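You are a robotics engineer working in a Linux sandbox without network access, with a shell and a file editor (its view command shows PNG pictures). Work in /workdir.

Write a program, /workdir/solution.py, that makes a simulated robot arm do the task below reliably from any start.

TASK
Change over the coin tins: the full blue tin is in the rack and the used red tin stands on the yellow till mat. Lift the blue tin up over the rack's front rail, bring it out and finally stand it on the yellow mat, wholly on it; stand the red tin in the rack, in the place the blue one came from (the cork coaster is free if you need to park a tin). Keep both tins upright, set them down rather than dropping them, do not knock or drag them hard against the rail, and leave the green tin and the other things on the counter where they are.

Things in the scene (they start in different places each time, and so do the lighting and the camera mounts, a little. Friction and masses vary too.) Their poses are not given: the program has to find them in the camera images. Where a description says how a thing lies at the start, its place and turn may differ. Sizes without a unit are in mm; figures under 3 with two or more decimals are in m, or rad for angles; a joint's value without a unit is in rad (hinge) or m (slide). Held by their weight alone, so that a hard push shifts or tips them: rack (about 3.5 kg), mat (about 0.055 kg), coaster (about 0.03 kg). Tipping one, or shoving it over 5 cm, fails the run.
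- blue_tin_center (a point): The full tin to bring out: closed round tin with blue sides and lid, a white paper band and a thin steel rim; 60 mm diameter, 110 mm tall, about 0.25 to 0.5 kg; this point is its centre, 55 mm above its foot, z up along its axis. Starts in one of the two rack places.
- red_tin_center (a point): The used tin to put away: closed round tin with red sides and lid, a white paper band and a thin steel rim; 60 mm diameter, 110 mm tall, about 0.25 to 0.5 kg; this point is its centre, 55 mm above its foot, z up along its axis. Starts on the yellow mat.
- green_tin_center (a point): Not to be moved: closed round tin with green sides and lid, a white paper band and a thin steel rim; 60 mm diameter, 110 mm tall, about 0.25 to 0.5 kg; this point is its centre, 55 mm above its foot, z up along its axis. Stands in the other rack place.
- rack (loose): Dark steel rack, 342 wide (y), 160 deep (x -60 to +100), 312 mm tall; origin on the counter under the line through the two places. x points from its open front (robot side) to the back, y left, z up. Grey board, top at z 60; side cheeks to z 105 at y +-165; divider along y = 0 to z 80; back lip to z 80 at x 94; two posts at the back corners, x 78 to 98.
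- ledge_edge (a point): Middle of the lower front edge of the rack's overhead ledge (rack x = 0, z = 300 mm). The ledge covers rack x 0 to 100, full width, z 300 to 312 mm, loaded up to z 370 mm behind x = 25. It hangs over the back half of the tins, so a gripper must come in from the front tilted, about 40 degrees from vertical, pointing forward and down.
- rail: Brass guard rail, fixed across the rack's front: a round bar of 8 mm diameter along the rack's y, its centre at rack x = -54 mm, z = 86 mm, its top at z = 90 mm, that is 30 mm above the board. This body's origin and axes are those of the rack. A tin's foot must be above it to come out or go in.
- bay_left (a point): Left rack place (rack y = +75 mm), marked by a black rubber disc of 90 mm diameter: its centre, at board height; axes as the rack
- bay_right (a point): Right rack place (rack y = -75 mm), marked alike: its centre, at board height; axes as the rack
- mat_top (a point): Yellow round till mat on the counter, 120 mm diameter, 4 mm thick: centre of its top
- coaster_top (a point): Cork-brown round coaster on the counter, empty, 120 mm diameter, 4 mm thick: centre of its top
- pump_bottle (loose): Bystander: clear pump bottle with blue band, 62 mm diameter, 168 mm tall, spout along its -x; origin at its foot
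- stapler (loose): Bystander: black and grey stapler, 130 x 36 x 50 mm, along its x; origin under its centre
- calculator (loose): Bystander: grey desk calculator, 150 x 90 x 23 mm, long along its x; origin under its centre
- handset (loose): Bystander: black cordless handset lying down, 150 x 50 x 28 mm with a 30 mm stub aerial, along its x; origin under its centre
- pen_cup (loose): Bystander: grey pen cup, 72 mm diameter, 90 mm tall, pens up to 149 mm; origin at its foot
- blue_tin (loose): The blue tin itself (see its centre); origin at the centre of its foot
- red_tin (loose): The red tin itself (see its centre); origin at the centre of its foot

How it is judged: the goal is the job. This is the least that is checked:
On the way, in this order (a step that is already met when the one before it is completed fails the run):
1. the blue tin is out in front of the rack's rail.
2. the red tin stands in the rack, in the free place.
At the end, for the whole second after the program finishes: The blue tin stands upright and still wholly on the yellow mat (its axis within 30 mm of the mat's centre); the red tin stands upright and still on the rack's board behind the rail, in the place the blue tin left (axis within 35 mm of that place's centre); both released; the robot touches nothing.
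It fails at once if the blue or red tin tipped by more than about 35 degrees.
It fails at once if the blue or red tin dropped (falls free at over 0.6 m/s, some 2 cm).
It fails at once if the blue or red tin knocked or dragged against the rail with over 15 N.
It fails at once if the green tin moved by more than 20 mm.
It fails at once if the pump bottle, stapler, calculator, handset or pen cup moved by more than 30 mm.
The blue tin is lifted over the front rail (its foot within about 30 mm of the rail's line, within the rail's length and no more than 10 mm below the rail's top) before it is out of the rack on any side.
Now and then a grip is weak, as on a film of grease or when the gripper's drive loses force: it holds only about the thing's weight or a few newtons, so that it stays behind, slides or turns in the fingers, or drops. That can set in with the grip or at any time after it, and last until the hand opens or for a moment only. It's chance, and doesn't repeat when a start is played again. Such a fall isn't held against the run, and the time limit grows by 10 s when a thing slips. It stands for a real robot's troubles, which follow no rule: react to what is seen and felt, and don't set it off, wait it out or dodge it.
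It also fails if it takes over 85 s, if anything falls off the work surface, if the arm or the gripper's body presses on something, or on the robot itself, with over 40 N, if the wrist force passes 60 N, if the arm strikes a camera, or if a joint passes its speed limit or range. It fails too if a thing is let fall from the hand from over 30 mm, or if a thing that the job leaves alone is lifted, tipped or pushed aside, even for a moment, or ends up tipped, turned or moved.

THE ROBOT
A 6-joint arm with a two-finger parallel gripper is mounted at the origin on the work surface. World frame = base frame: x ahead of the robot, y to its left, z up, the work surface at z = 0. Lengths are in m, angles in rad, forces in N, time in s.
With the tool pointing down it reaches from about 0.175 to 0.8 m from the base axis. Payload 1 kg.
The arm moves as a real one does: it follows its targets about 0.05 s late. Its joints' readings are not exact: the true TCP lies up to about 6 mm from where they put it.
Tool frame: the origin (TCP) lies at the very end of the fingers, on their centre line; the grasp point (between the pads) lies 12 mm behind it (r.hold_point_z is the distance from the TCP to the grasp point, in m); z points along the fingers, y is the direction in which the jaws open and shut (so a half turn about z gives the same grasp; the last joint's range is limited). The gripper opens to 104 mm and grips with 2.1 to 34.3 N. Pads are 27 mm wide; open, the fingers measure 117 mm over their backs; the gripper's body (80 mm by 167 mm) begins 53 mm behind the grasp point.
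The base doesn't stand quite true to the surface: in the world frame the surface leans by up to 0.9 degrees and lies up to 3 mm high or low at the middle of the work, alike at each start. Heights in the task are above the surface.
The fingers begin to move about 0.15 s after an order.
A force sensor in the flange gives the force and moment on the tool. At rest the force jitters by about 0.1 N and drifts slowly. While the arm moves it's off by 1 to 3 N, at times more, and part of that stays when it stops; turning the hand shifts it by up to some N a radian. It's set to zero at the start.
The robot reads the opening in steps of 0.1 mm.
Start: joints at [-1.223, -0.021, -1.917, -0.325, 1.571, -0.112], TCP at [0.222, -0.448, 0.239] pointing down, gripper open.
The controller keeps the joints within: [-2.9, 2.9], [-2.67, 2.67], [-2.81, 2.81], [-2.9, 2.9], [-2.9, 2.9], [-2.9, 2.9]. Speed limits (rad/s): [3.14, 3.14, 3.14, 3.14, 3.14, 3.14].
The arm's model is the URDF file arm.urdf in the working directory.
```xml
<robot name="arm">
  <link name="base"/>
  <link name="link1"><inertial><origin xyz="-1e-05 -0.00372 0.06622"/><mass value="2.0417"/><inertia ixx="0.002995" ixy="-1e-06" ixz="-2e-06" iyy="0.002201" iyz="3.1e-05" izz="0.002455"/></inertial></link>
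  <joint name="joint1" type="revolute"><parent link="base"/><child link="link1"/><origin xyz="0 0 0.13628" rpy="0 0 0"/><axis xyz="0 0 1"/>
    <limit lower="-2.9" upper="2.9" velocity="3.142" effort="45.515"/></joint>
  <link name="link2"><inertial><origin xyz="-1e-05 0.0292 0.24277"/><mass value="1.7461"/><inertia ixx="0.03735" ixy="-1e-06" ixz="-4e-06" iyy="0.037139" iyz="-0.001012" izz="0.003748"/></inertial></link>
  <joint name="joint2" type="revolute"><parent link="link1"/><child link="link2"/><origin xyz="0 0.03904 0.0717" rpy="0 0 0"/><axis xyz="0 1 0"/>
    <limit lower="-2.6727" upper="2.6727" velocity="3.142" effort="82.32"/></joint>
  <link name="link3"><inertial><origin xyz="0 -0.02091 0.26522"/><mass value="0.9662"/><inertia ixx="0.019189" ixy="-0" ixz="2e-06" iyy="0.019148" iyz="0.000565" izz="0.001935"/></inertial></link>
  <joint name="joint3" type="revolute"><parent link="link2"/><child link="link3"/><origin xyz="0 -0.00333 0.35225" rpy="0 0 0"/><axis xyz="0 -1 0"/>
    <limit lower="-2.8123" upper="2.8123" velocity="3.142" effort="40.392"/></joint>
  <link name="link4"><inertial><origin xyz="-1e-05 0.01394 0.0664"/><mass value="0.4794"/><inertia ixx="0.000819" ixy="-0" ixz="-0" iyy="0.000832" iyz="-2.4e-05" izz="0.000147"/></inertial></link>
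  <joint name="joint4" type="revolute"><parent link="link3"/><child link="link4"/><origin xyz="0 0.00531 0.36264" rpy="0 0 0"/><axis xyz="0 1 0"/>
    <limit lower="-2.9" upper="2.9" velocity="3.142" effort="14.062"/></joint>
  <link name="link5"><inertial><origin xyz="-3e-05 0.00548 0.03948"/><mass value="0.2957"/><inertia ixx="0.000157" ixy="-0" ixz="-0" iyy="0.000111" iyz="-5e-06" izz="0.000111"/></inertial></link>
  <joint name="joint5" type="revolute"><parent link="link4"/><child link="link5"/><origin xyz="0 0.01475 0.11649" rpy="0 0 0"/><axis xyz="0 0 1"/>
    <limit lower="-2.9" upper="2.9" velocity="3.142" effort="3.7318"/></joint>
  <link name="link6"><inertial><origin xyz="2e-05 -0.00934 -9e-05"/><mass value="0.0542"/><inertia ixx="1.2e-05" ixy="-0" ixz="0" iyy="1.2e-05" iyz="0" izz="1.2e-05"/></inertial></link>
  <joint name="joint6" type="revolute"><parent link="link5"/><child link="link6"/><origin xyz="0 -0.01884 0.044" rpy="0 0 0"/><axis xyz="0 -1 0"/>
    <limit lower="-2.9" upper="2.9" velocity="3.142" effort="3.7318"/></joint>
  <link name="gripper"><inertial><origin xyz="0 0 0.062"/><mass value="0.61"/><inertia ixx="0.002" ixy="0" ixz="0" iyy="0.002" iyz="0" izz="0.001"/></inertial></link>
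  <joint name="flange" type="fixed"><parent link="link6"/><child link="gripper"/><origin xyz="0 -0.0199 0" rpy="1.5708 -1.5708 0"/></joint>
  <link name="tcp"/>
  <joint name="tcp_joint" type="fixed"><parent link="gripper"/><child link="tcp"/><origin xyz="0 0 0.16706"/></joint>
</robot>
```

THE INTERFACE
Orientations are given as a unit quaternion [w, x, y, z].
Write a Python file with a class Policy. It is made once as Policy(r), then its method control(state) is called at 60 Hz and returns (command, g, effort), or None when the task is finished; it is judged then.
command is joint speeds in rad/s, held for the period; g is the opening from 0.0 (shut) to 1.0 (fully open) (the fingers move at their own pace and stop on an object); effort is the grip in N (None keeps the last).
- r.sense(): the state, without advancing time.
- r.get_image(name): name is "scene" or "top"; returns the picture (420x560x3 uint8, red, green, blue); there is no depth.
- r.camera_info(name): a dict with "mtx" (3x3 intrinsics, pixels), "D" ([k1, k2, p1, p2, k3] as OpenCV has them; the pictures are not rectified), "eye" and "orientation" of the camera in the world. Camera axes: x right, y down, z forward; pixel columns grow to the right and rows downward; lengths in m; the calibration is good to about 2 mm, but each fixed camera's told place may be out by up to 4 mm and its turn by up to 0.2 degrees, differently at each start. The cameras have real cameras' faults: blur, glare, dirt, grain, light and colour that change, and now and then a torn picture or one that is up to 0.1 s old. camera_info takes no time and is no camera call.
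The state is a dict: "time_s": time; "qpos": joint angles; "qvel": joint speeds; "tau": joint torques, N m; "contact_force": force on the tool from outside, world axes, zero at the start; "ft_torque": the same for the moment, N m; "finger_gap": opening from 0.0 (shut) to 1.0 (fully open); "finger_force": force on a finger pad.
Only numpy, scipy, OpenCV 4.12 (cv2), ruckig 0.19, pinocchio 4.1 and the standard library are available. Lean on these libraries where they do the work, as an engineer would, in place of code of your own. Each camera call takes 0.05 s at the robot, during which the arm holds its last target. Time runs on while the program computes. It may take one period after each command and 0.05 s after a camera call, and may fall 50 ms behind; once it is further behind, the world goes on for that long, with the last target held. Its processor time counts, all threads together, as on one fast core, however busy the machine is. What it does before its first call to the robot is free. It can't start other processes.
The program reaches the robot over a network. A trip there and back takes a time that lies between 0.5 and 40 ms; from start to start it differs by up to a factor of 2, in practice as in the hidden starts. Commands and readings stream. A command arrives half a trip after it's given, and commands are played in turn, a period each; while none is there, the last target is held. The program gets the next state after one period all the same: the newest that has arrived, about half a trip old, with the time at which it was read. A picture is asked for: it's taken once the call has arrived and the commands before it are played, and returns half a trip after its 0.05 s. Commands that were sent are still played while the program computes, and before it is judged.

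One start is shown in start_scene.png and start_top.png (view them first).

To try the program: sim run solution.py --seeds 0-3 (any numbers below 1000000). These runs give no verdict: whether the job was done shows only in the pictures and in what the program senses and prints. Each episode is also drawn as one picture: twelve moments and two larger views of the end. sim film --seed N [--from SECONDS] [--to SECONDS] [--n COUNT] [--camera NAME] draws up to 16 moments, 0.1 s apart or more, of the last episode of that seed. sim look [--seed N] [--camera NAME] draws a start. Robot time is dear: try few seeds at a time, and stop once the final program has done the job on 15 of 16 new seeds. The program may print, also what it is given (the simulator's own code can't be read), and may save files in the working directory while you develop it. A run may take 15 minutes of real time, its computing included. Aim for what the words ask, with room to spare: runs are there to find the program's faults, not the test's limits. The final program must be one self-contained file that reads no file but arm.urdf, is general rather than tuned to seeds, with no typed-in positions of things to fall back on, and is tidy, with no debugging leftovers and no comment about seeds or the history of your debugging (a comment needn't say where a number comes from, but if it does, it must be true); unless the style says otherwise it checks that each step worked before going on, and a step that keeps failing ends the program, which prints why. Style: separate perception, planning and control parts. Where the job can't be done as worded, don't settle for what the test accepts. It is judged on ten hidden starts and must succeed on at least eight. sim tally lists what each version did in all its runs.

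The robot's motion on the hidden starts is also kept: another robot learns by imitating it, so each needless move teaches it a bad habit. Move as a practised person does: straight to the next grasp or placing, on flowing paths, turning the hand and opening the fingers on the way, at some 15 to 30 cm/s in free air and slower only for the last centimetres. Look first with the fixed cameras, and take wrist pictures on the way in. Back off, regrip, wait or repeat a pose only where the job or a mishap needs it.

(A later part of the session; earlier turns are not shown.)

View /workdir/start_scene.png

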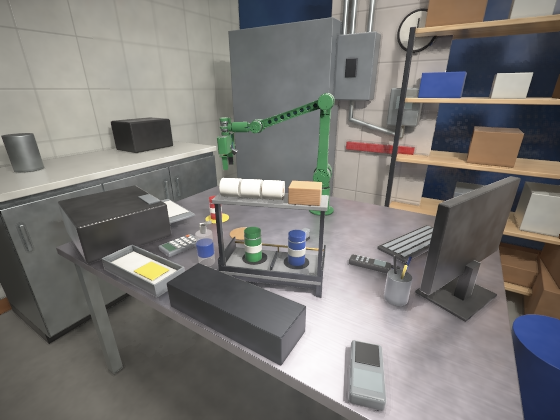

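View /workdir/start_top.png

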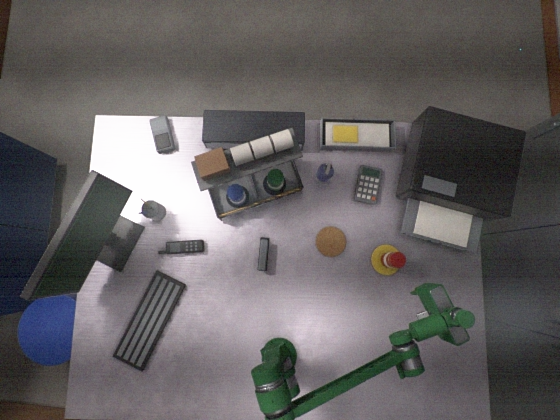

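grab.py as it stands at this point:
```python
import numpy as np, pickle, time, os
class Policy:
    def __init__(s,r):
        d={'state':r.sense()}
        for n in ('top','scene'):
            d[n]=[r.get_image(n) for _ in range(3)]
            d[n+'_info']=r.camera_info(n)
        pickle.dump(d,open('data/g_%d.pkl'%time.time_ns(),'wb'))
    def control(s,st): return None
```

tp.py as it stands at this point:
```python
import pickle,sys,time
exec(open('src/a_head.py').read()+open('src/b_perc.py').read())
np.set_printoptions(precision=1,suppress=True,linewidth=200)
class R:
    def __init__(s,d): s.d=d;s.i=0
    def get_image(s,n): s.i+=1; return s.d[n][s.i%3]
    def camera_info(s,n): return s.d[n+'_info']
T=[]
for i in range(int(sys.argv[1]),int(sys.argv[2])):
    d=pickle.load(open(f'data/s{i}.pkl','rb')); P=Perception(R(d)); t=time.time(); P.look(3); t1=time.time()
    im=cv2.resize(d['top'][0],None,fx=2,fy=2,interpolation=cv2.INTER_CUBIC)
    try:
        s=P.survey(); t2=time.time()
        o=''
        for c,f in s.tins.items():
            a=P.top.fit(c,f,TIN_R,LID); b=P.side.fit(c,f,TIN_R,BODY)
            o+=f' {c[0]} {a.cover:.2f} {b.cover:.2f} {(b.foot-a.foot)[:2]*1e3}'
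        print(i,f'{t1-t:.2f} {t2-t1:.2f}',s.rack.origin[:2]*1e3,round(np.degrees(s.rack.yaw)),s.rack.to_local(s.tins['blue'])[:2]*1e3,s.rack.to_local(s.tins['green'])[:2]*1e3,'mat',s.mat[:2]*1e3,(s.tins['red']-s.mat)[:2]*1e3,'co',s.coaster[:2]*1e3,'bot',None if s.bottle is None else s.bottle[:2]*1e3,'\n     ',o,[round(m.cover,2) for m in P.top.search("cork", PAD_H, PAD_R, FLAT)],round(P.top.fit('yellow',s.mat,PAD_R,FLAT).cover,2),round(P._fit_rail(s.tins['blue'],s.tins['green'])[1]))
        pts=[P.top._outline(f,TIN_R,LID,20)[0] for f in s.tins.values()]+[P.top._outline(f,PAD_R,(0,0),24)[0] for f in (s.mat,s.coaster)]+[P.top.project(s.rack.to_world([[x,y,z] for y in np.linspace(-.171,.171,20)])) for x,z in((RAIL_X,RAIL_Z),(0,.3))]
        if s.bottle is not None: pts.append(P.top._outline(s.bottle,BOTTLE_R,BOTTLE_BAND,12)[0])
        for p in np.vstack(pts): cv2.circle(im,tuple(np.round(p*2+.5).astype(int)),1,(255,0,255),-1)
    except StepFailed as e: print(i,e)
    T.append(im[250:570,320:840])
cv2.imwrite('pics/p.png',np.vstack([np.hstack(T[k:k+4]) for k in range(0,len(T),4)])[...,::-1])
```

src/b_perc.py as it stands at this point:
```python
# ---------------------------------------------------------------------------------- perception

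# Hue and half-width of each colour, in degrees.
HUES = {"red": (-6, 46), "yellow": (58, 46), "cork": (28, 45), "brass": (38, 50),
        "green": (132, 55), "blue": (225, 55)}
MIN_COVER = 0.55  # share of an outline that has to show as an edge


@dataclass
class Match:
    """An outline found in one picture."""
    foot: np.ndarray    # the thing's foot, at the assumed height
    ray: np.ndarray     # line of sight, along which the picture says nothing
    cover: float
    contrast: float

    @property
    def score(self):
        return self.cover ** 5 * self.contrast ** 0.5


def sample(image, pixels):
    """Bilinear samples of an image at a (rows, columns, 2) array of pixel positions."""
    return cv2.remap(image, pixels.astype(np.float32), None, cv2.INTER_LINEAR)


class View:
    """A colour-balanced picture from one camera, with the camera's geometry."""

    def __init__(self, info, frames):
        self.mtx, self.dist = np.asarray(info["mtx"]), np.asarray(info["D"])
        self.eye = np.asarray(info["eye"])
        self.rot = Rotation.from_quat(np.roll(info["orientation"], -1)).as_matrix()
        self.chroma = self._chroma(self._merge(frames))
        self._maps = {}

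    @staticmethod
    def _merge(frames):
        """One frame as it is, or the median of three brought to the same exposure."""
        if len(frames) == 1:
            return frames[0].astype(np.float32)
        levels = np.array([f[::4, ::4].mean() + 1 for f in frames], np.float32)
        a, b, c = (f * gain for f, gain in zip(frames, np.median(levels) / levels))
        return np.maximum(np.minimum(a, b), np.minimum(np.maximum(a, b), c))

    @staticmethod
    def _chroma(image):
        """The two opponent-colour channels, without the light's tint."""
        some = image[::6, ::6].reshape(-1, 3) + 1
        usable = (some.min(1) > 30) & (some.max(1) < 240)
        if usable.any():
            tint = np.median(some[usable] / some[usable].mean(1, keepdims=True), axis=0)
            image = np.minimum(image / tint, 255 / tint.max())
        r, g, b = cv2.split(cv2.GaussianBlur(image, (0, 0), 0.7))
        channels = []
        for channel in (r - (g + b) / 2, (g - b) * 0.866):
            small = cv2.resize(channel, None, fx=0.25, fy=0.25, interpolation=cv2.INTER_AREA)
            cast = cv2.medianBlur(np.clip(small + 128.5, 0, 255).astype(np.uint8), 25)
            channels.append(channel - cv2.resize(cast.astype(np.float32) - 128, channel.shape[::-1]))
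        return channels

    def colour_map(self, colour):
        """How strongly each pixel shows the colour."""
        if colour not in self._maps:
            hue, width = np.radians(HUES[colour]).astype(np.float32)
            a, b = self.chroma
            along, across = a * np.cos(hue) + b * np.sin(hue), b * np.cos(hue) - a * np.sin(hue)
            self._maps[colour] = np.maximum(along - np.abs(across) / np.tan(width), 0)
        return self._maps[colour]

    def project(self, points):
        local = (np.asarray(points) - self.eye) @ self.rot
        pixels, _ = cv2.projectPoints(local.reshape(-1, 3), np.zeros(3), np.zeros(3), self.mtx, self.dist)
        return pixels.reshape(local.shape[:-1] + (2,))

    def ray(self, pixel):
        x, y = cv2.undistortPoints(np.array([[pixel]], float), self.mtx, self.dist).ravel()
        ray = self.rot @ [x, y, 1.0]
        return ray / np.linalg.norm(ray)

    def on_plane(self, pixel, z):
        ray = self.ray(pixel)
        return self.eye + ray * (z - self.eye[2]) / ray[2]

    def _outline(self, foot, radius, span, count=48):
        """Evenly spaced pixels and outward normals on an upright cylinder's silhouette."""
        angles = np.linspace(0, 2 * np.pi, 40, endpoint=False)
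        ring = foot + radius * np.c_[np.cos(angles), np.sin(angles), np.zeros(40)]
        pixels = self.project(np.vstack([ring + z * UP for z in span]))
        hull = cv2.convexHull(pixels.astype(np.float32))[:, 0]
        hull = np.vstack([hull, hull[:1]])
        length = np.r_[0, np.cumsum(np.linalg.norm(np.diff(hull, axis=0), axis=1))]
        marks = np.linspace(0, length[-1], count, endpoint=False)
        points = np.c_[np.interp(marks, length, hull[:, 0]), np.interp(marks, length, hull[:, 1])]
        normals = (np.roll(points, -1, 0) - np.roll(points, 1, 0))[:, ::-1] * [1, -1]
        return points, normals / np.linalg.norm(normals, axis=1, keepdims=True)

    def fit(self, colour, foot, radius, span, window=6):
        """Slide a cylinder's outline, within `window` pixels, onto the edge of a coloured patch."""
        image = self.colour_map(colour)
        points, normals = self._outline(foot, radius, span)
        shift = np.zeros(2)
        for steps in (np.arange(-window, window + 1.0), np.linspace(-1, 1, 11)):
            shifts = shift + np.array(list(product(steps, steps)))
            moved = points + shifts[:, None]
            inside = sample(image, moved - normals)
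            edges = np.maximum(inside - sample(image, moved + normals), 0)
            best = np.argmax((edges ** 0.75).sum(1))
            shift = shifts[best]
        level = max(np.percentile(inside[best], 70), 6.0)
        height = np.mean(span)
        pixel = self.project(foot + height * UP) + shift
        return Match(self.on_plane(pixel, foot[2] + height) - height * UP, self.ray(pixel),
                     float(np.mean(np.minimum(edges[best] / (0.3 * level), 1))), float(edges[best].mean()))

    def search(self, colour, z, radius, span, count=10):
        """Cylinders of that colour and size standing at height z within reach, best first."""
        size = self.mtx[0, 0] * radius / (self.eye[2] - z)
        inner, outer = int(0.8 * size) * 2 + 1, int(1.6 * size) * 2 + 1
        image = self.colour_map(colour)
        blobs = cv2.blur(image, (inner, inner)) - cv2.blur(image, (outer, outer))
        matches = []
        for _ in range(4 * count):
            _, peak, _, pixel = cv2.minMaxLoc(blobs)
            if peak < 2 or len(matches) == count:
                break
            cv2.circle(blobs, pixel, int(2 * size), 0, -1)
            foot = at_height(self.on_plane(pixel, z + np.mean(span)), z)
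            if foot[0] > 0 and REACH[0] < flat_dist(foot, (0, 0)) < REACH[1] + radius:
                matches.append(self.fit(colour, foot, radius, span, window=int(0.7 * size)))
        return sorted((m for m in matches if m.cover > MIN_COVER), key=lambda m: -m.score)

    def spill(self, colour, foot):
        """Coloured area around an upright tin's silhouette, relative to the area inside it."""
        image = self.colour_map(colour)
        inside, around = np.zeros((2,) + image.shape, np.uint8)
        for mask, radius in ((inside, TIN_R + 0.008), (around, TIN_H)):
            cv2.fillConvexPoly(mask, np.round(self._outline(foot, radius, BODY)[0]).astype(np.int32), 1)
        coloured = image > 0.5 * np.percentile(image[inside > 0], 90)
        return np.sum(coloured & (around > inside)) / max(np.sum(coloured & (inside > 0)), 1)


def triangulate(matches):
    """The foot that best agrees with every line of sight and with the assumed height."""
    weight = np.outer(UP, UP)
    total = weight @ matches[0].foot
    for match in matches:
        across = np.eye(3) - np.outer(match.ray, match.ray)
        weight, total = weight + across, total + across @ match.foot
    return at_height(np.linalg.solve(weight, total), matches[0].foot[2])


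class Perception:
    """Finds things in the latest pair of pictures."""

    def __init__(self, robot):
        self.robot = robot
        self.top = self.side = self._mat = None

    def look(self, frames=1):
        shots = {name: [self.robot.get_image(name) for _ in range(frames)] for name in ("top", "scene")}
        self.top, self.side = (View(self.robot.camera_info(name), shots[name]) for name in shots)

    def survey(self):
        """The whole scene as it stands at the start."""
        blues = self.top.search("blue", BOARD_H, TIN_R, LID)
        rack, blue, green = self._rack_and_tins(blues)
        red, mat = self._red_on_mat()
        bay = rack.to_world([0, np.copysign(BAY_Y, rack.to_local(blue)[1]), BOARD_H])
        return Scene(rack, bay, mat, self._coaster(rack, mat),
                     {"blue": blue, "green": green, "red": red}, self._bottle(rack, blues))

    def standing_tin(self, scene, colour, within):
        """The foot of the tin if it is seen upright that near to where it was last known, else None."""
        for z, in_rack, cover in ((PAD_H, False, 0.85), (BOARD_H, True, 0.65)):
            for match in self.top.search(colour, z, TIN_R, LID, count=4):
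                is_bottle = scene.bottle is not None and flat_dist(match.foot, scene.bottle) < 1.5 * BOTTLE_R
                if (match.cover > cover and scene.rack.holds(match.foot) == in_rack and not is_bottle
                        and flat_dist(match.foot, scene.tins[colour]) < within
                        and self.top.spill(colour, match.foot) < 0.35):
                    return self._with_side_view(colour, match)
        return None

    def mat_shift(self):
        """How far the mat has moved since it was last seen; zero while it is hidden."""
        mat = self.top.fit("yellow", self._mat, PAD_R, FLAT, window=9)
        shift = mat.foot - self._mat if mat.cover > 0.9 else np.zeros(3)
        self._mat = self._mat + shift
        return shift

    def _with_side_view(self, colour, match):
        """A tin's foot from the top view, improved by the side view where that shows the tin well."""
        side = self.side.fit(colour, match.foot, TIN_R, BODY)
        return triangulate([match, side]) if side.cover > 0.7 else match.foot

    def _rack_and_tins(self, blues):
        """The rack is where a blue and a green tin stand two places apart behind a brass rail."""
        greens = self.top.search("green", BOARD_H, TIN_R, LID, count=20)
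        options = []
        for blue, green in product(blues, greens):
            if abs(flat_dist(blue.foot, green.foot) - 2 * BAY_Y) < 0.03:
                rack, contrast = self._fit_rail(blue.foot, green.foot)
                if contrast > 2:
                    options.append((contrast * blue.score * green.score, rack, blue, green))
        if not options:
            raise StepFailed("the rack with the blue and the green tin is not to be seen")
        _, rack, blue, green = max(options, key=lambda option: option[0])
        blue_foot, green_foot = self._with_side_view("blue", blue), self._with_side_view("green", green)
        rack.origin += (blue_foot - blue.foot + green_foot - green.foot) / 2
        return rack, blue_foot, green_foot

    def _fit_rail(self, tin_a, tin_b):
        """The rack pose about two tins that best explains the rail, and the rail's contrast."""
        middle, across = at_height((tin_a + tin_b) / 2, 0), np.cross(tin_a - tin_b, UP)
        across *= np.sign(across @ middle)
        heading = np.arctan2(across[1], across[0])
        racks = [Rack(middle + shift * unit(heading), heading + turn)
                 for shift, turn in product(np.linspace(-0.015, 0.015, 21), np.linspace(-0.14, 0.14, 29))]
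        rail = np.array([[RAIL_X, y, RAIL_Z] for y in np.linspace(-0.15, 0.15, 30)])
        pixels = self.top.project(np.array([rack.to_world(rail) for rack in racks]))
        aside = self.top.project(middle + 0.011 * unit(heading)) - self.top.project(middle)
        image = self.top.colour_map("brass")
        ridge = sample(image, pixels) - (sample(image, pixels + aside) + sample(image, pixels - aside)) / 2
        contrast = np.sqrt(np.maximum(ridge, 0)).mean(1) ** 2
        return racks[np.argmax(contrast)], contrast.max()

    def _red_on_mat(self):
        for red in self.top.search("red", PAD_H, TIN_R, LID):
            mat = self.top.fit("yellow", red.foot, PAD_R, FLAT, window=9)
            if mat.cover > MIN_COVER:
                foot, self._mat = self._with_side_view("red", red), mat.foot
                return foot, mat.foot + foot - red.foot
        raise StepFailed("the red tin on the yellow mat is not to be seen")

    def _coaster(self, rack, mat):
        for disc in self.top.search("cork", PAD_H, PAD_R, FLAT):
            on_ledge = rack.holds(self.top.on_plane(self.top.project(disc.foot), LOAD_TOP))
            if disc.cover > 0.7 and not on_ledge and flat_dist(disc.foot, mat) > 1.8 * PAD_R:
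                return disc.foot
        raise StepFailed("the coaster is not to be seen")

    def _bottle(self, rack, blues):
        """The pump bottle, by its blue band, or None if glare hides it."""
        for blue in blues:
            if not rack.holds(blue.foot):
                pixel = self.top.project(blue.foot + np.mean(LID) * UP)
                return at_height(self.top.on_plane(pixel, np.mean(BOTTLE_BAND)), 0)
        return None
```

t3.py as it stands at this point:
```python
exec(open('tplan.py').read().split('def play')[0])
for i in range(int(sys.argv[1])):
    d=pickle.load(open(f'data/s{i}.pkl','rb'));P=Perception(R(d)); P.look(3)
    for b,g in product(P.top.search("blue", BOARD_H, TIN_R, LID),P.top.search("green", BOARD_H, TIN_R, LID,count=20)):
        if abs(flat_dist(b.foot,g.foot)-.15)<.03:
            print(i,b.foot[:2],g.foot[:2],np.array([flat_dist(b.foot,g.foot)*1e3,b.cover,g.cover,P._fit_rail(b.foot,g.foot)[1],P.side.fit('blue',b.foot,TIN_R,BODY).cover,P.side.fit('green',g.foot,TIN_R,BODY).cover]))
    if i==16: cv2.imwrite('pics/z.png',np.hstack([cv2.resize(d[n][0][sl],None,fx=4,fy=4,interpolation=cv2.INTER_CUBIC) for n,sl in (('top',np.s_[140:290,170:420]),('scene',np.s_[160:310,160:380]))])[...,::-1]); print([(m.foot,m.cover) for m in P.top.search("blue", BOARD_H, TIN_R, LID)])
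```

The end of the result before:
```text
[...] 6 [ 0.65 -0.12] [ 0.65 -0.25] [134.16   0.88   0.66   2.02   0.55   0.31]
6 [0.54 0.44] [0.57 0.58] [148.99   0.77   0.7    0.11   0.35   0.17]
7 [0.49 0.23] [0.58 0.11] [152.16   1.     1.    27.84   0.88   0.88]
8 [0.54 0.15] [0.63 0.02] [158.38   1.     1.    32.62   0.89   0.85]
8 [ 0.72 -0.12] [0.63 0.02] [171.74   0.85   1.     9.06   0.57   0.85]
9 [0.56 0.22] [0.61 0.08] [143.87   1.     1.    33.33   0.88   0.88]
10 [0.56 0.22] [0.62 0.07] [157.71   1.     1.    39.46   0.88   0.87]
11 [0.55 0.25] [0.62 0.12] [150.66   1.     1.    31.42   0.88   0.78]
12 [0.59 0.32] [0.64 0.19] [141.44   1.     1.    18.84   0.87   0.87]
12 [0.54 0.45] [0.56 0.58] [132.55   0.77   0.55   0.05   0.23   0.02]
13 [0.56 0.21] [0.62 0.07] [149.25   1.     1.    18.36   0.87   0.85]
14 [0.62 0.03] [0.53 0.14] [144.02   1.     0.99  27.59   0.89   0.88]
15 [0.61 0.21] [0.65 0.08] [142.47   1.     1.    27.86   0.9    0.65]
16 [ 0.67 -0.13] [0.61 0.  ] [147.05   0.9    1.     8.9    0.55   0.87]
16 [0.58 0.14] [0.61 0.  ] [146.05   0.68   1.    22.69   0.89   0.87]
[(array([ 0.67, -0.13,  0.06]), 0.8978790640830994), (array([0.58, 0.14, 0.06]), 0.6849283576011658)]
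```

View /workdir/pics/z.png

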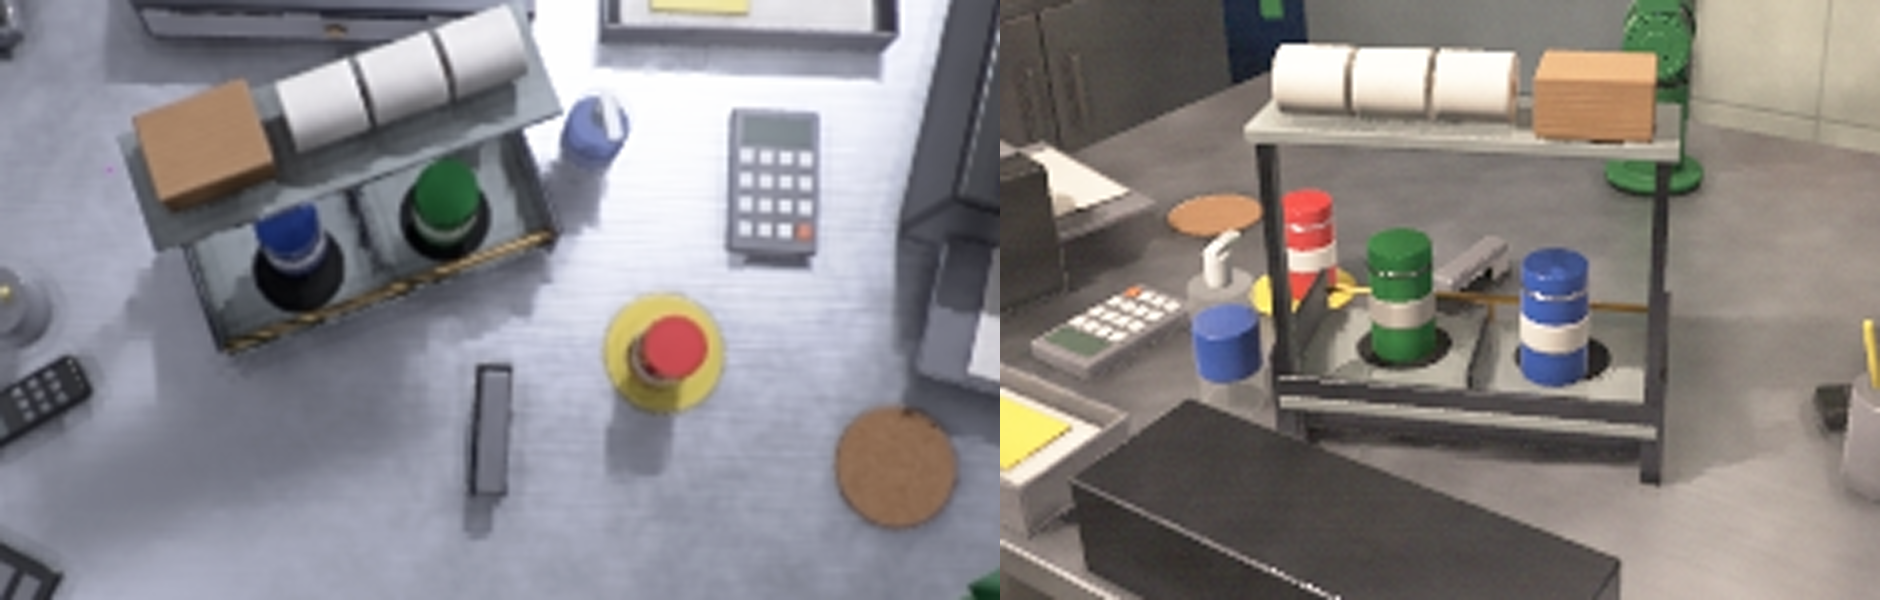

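```bash
cd /workdir; python - <<'E'
def rep(a,b):
    global s
    assert a in s,a
    s=s.replace(a,b)
def cut(a,b,new):
    global s
    s=s[:s.index(a)]+new+s[s.index(b):]
s=open('src/b_perc.py').read()
rep('def fit(self, colour, foot, radius, span, window=6):','def fit(self, colour, foot, radius, span, window=6, rack=None):')
rep('''onto the edge of a coloured patch."""''','''onto the edge of a coloured patch.

        Given the rack, the part of the outline that its ledge hides is left out.
        """''')
rep('''        shift = np.zeros(2)
''','''        if rack is not None:
            ledge = self.project(rack.to_world(list(product((0, RACK_BACK), (-RACK_HALF, RACK_HALF), [LEDGE_Z]))))
            ledge = cv2.convexHull(ledge.astype(np.float32))
            shown = np.array([cv2.pointPolygonTest(ledge, tuple(point), True) < -1 for point in points])
            if shown.mean() > 0.4:
                points, normals = points[shown], normals[shown]
        shift = np.zeros(2)
''')
rep('span, count=10):','span, count=10, cover=MIN_COVER, rack=None):')
rep('window=int(0.7 * size))','int(0.7 * size), rack)')
rep('if m.cover > MIN_COVER)','if m.cover > cover)')
rep('self.top.search("blue", BOARD_H, TIN_R, LID)','self.top.search("blue", BOARD_H, TIN_R, LID, cover=0.4)  # the ledge may hide part of a lid')
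rep('LID, count=20)','LID, count=20, cover=0.4)')
rep('LID, count=4):','LID, count=4, cover=cover, rack=scene.rack):')
rep('if (match.cover > cover and scene.rack','if (scene.rack')
cut('                if contrast > 2:','        if not options','''                # The side view tells the blue tin from the pump bottle's band.
                shapes = [self.side.fit(colour, tin.foot, TIN_R, BODY).cover
                          for colour, tin in (("blue", blue), ("green", green))]
                if contrast > (2 if shapes[0] > 0.7 else 10):
                    options.append((contrast * blue.cover * green.cover * np.prod(shapes) ** 2, rack, blue, green))
''')
rep('''        blue_foot, green_foot =''','''        blue = self.top.fit("blue", blue.foot, TIN_R, LID, rack=rack)
        green = self.top.fit("green", green.foot, TIN_R, LID, rack=rack)
        blue_foot, green_foot =''')
rep("and the rail's contrast.","and its fainter half's contrast.")
rep('np.maximum(ridge, 0)).mean(1) ** 2','np.maximum(ridge, 0)).reshape(len(racks), 2, -1).mean(2).min(1) ** 2')
rep('if not rack.holds(blue.foot):','if blue.cover > MIN_COVER and not rack.holds(blue.foot):')
open('src/b_perc.py','w').write(s)
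E
sim run grab.py --seeds 300-315 | tail -1; sim run grab.py --seeds 316-330 | tail -1; i=17; for f in $(ls data/g_*); do mv $f data/s$i.pkl; i=$((i+1)); done
python t3.py 48 | awk '{print}' | tr -d '[]' | awk '$9>1'; python tp.py 0 16 | grep -v '^   ' | cut -c1-80;  python tp.py 16 48 | grep -v '^   '
python - <<'E'
import pickle,cv2,numpy as np
d=pickle.load(open('data/s16.pkl','rb'))
cv2.imwrite('pics/z.png',np.hstack([cv2.resize(d[n][0][sl],None,fx=8,fy=8,interpolation=cv2.INTER_CUBIC) for n,sl in (('top',np.s_[170:270,370:490]),('scene',np.s_[160:260,110:230]))])[...,::-1])
p=cv2.imread('pics/p.png');cv2.imwrite('pics/p.png',cv2.resize(p,None,fx=.78,fy=.78,interpolation=cv2.INTER_AREA))
E
```

View /workdir/pics/p.png

View /workdir/pics/z.png

```text
16 run
15 run
0 0.53 0.15 0.58 0.   155.15   1.     1.    24.73   0.89   0.88
1 0.62 0.13 0.54 0.24 134.32   1.     1.    29.72   0.83   0.82
2 0.59 0.29 0.64 0.14 163.38   1.     1.    31.37   0.89   0.85
3 0.51 0.14  0.57 -0.01 159.48   0.87   0.78  28.48   0.89   0.88
4 0.64 0.1  0.58 0.24 150.97   1.     1.    30.88   0.78   0.89
5 0.55 0.02 0.47 0.15 150.5    0.81   0.92  31.04   0.87   0.86
6 0.55 0.27 0.6  0.13 149.82   1.     1.    30.16   0.88   0.89
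7 0.49 0.23 0.58 0.11 152.16   1.     1.    27.6    0.88   0.88
8 0.54 0.15 0.63 0.02 158.38   1.     1.    30.74   0.89   0.85
9 0.56 0.22 0.61 0.08 143.87   1.     1.    33.21   0.88   0.88
10 0.56 0.22 0.62 0.07 157.71   1.     1.    38.43   0.88   0.87
11 0.55 0.25 0.62 0.12 150.66   1.     1.    29.41   0.88   0.78
12 0.59 0.32 0.64 0.19 141.44   1.     1.    14.58   0.87   0.87
13 0.56 0.21 0.62 0.07 149.25   1.     1.    15.72   0.87   0.85
14 0.62 0.03 0.53 0.14 144.02   1.     0.99  21.37   0.89   0.88
15 0.61 0.21 0.65 0.08 142.47   1.     1.    24.72   0.9    0.65
16 0.58 0.14 0.61 0.   146.05   0.68   1.    19.34   0.89   0.87
17 0.64 0.2  0.56 0.32 144.24   1.     1.    32.84   0.9    0.89
18 0.58 0.25 0.63 0.1  155.04   1.     1.    26.06   0.9    0.9 
19 0.51 0.29 0.6  0.17 155.75   1.     0.98  17.27   0.88   0.88
20 0.51 0.16 0.57 0.02 148.17   0.98   1.    32.31   0.89   0.9 
21 0.62 0.09 0.53 0.21 149.21   1.     1.    23.11   0.88   0.88
22 0.64 0.16 0.55 0.29 153.43   1.     1.    27.94   0.88   0.87
23 0.54 0.26 0.64 0.14 154.8    1.     1.    22.09   0.88   0.85
24 0.53 0.16 0.62 0.05 149.59   1.     1.    28.33   0.89   0.89
25 0.63 0.17 0.56 0.3  148.23   1.     1.    29.9    0.87   0.88
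26 0.55 0.24 0.63 0.12 145.25   1.     1.    32.35   0.9    0.79
27 0.56 0.27 0.64 0.14 151.84   1.     1.    34.28   0.9    0.88
28 0.51 0.21 0.6 0.1 146.49   1.     0.96  32.65   0.88   0.87
29 0.52 0.32 0.58 0.18 150.44   1.     1.    29.84   0.88   0.88
30 0.53 0.22 0.62 0.11 145.42   1.     1.    27.24   0.88   0.87
31 0.66 0.04 0.58 0.17 148.1    1.     1.    31.3    0.88   0.87
32 0.52 0.19 0.61 0.06 151.73   1.     1.    25.68   0.91   0.89
33 0.63 0.17 0.57 0.3  146.64   1.     1.    21.49   0.86   0.82
34 0.53 0.18 0.59 0.04 152.29   0.92   1.    37.07   0.87   0.86
34  0.68 -0.07 0.59 0.04 140.7    0.88   1.     1.01   0.53   0.86
35 0.67 0.07 0.58 0.2  152.57   1.     1.    24.52   0.88   0.88
36 0.57 0.23 0.61 0.09 146.74   1.     1.    39.39   0.88   0.86
37 0.59 0.04 0.51 0.16 146.1    0.92   1.    33.8    0.88   0.87
38 0.56 0.26 0.62 0.12 144.87   1.     1.    27.58   0.83   0.82
39 0.56 0.26 0.65 0.14 152.21   1.     1.    25.36   0.89   0.9 
40 0.64 0.03 0.56 0.16 151.32   1.     1.     9.11   0.83   0.86
41 0.61 0.01 0.54 0.15 151.67   1.     1.    31.3    0.88   0.87
42 0.54 0.18 0.63 0.05 149.95   1.     1.    37.62   0.88   0.88
43 0.56 0.11 0.48 0.23 142.85   1.     0.87  25.68   0.77   0.88
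44 0.58 0.27 0.63 0.1  172.05   0.98   1.    28.86   0.88   0.86
45 0.6  0.29 0.66 0.14 152.84   1.     1.    36.73   0.88   0.89
46 0.6 0.1 0.52 0.22 149.76   1.     1.    27.58   0.84   0.82
47 0.62 0.08 0.54 0.2  139.59   1.     1.    29.76   0.88   0.88
0 0.02 0.09 [556.4  76.6] 17 [-6.8 77.2] [  3.1 -77.4] mat [ 404.8 -416.1] [-11.
1 0.01 0.10 [583.4 184.9] 39 [  0.4 -67.5] [ 6.6 67.4] mat [ 473.9 -316.9] [4.7 
2 0.01 0.07 [606.5 215.2] 19 [10.1 81.2] [  2.5 -81.9] mat [ 347.9 -375.3] [-2.3
3 0.01 0.07 [531.1  64.3] 19 [ 8.5 80. ] [ 10.6 -79.3] mat [ 405.5 -368.9] [8.9 
4 0.01 0.06 [607.  169.3] 24 [  0.4 -76.1] [ 6.6 76.3] mat [ 465.7 -250.2] [-7.3
5 0.02 0.08 [511.2  84. ] 31 [  6.  -74.9] [ 3.8 75.2] mat [ 435.3 -268.1] [ 9.7
6 0.01 0.09 [574.  199.6] 26 [10.5 74.4] [ -2.3 -75. ] mat [553.2 -64.1] [-7.3  
7 0.01 0.07 [537.7 167.5] 35 [-4.9 76.1] [  3.5 -76.5] mat [ 555.6 -172. ] [-3.5
8 0.01 0.08 [578.9  82.3] 35 [ 7.5 78.6] [  5.4 -78.9] mat [ 537.8 -144.3] [0.7 
9 0.01 0.07 [578.5 148.4] 23 [ 8.7 72.2] [  5.8 -71.8] mat [ 508.8 -312.7] [-10.
10 0.01 0.06 [586.1 143.4] 21 [ 6.3 79.4] [  5.3 -78.9] mat [ 422.6 -388. ] [-6.
11 0.01 0.07 [586.1 184.7] 21 [-4.1 75.2] [  9.1 -75.7] mat [ 479.4 -336.3] [ 9.
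12 0.02 0.07 [615.1 249.8] 19 [-0.8 70.8] [  0.8 -70.8] mat [569.6 -86.9] [-9.  
13 0.02 0.06 [590.3 139.6] 23 [ 1.4 75.1] [ -4.1 -74.4] mat [ 473.8 -195.2] [-3.
14 0.01 0.10 [574.8  84.4] 37 [  4.6 -72. ] [ 2.7 71.3] mat [450.4 -57.7] [ 0.  
15 0.02 0.08 [627.2 145.2] 19 [13.3 71.2] [ -4.2 -72. ] mat [520.  -75.8] [7.3 1
16 0.02 0.07 [581.5  71.2] 21 [25.1 70.8] [  2.4 -74.6] mat [ 490.3 -223.2] [-7.6 10.4] co [ 383.4 -455.4] bot [ 702.8 -146.6] 
17 0.01 0.07 [603.4 259.7] 30 [  1.7 -71.9] [-4.7 71.8] mat [ 504.8 -179.4] [ 1.7 -4.1] co [ 453.2 -319.8] bot [ 730.8 -143.8] 
18 0.01 0.08 [608.5 172. ] 23 [ 9.8 76.6] [ -5.4 -77.4] mat [ 468.3 -298.7] [-0.3 11.5] co [542.7 -72.3] bot [ 735.  -111.6] 
19 0.01 0.05 [554.3 235. ] 39 [ 4.5 78.3] [ -0.  -77.7] mat [ 350.9 -369. ] [-10.9   2.2] co [ 536.  -119.2] bot [ 700. -143.] 
20 0.01 0.08 [541.7  89.5] 24 [ 2.5 74.1] [ -3.8 -73.7] mat [ 337.8 -262.3] [-3.1 -0.7] co [ 524.9 -226.4] bot [ 698.4 -135.5] 
21 0.01 0.09 [575.3 151.6] 30 [  3.6 -74.9] [-5.9 74.4] mat [ 343.5 -262.3] [ -4.2 -10. ] co [474.3 -98.8] bot [ 716.5 -150.5] 
22 0.01 0.07 [596.5 224.2] 32 [  2.6 -76.4] [-5.6 76.2] mat [ 525.5 -201.6] [-14.2  10.2] co [ 385.9 -347.7] bot [ 728.1 -152.7] 
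23 0.01 0.05 [591.3 201.5] 37 [-4.5 77. ] [  0.5 -77.3] mat [ 417.  -241.6] [ 2.4 -1.7] co [ 562.2 -155.8] bot [732.7 -98.7] 
24 0.01 0.08 [578.1 106.1] 39 [-3.8 73.9] [  3.6 -75.3] mat [ 357.  -407.3] [-12.6   5.7] co [ 526.2 -242.1] bot [ 681.4 -155.2] 
25 0.01 0.09 [589.7 235.7] 32 [ -4.1 -73.6] [ 4.1 73.6] mat [550.6 -49.3] [1.6 1.7] co [ 477.4 -242.4] bot [ 724.5 -106.3] 
26 0.02 0.07 [590.4 180.4] 28 [-0.4 72.9] [  7. -73.] mat [ 471.2 -142.1] [-1.8  8.8] co [ 373.6 -452.4] bot [ 703.8 -103.9] 
27 0.02 0.07 [604.7 203.6] 33 [-2.2 75.8] [ -6.8 -75.6] mat [ 508.9 -161.1] [ 0.2 -8.8] co [ 451.1 -299.9] bot [ 720.8 -146.9] 
28 0.01 0.07 [557.5 156.6] 33 [-4.2 72.1] [  9.7 -73.1] mat [477.3 -56.7] [-7.2 -0.8] co [ 369.6 -379.6] bot [ 683.4 -171.6] 
29 0.02 0.08 [548.4 243.9] 27 [10.1 75.5] [  1.5 -75.4] mat [ 351.1 -434.4] [ 8.7 -7.4] co [ 443.5 -117.9] bot [ 750.9 -164.8] 
30 0.02 0.06 [580.2 172.5] 37 [-5.5 73. ] [ -6.5 -73. ] mat [538.3 -36.2] [-12.7  -8.9] co [ 488.1 -345. ] bot [ 718.1 -106.7] 
31 0.02 0.07 [618.4 100.4] 30 [  8.7 -74. ] [ 7.6 74.1] mat [ 440.1 -165.5] [-2.2  8.9] co [ 401.9 -320.9] bot [ 730.6 -148.4] 
32 0.02 0.07 [568.2 125. ] 35 [ 1.1 75.9] [  7.4 -76.9] mat [ 549.5 -135.1] [-4.9  9.9] co [ 350.4 -402.1] bot [745.6 -90.1] 
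33 0.02 0.08 [604.4 234.9] 23 [ -2.9 -72.5] [-2.8 73.2] mat [ 416.4 -224.5] [4.7 0.7] co [497.6 -34.5] bot [ 741.6 -130.7] 
34 0.02 0.07 [563.2 105.8] 29 [ 9.3 75.7] [ -6.1 -75.8] mat [ 413.3 -171.5] [5.4 6.4] co [ 367.3 -317.3] bot [708.9 -86.2] 
35 0.02 0.06 [627.2 133.3] 36 [ -2.  -76.3] [ 5.  76.2] mat [ 493.1 -385.3] [-7.3 -1.4] co [ 539.5 -153.5] bot [ 729.8 -141.4] 
36 0.02 0.07 [588.5 159.8] 20 [ 7.2 73.8] [ -4.6 -73.2] mat [ 426.4 -107.8] [-3.2 -4.7] co [ 454.7 -256.4] bot [ 690.6 -138.2] 
37 0.02 0.07 [546.4  99.6] 34 [  9.9 -73.1] [ 3.  73.1] mat [ 342.6 -401.6] [-4.6 -6.2] co [ 457.5 -200.2] bot [ 717.7 -168.2] 
38 0.02 0.06 [586.7 187. ] 24 [ 6.  72.4] [  1.  -72.2] mat [ 498.8 -176.9] [-4.8  4.8] co [ 451.5 -381.4] bot [ 711.8 -109.8] 
39 0.02 0.07 [603.  195.2] 34 [ 3.  75.9] [ 10.6 -75.7] mat [ 391.2 -198.7] [-8.7 11.2] co [516.  -50.4] bot [ 712.  -155.5] 
40 0.02 0.06 [607.2 101.6] 32 [ -5.8 -76. ] [-6.2 75.9] mat [ 536.  -148.7] [-7.3 11.5] co [ 498.4 -362.2] bot [ 723.1 -125.2] 
41 0.02 0.06 [575.4  82.6] 24 [  5.  -75.8] [ 1.  75.4] mat [ 530.  -166.9] [-4.1  0.8] co [ 495.6 -329.3] bot [ 685.  -149.9] 
42 0.02 0.08 [589.1 118. ] 32 [-3.5 75.3] [  5.5 -74.9] mat [ 398.4 -445.7] [-8.5  6. ] co [ 541.5 -241.6] bot [ 733.8 -159.9] 
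43 0.02 0.08 [524.3 173.7] 39 [ -7.3 -70.5] [ 7.3 71.2] mat [ 365.2 -305.6] [-6.2 -2.3] co [ 447.7 -175.1] bot [ 743.  -107.5] 
44 0.02 0.10 [599.7 182.7] 21 [19.4 86.3] [  6.8 -86.6] mat [ 510.2 -109.4] [-7.2  5.9] co [ 463.9 -289.7] bot [ 706.6 -165.6] 
45 0.02 0.07 [628.1 216.1] 24 [ 1.8 76.7] [ -1.8 -76.7] mat [ 355.1 -279.5] [-6.9  5.8] co [ 519.7 -169. ] bot [ 703.3 -133. ] 
46 0.02 0.07 [562.5 163.8] 33 [ -1.6 -75. ] [ 2.6 75.2] mat [ 477.5 -105. ] [0.8 6.3] co [ 421.  -347.1] bot [ 705.7 -139.3] 
47 0.02 0.07 [579.  143.5] 40 [ -6.6 -69.5] [ 6.6 69.9] mat [538.5 -95.9] [-8.1 -1.3] co [ 479.1 -252. ] bot [ 690.7 -158.8]
```

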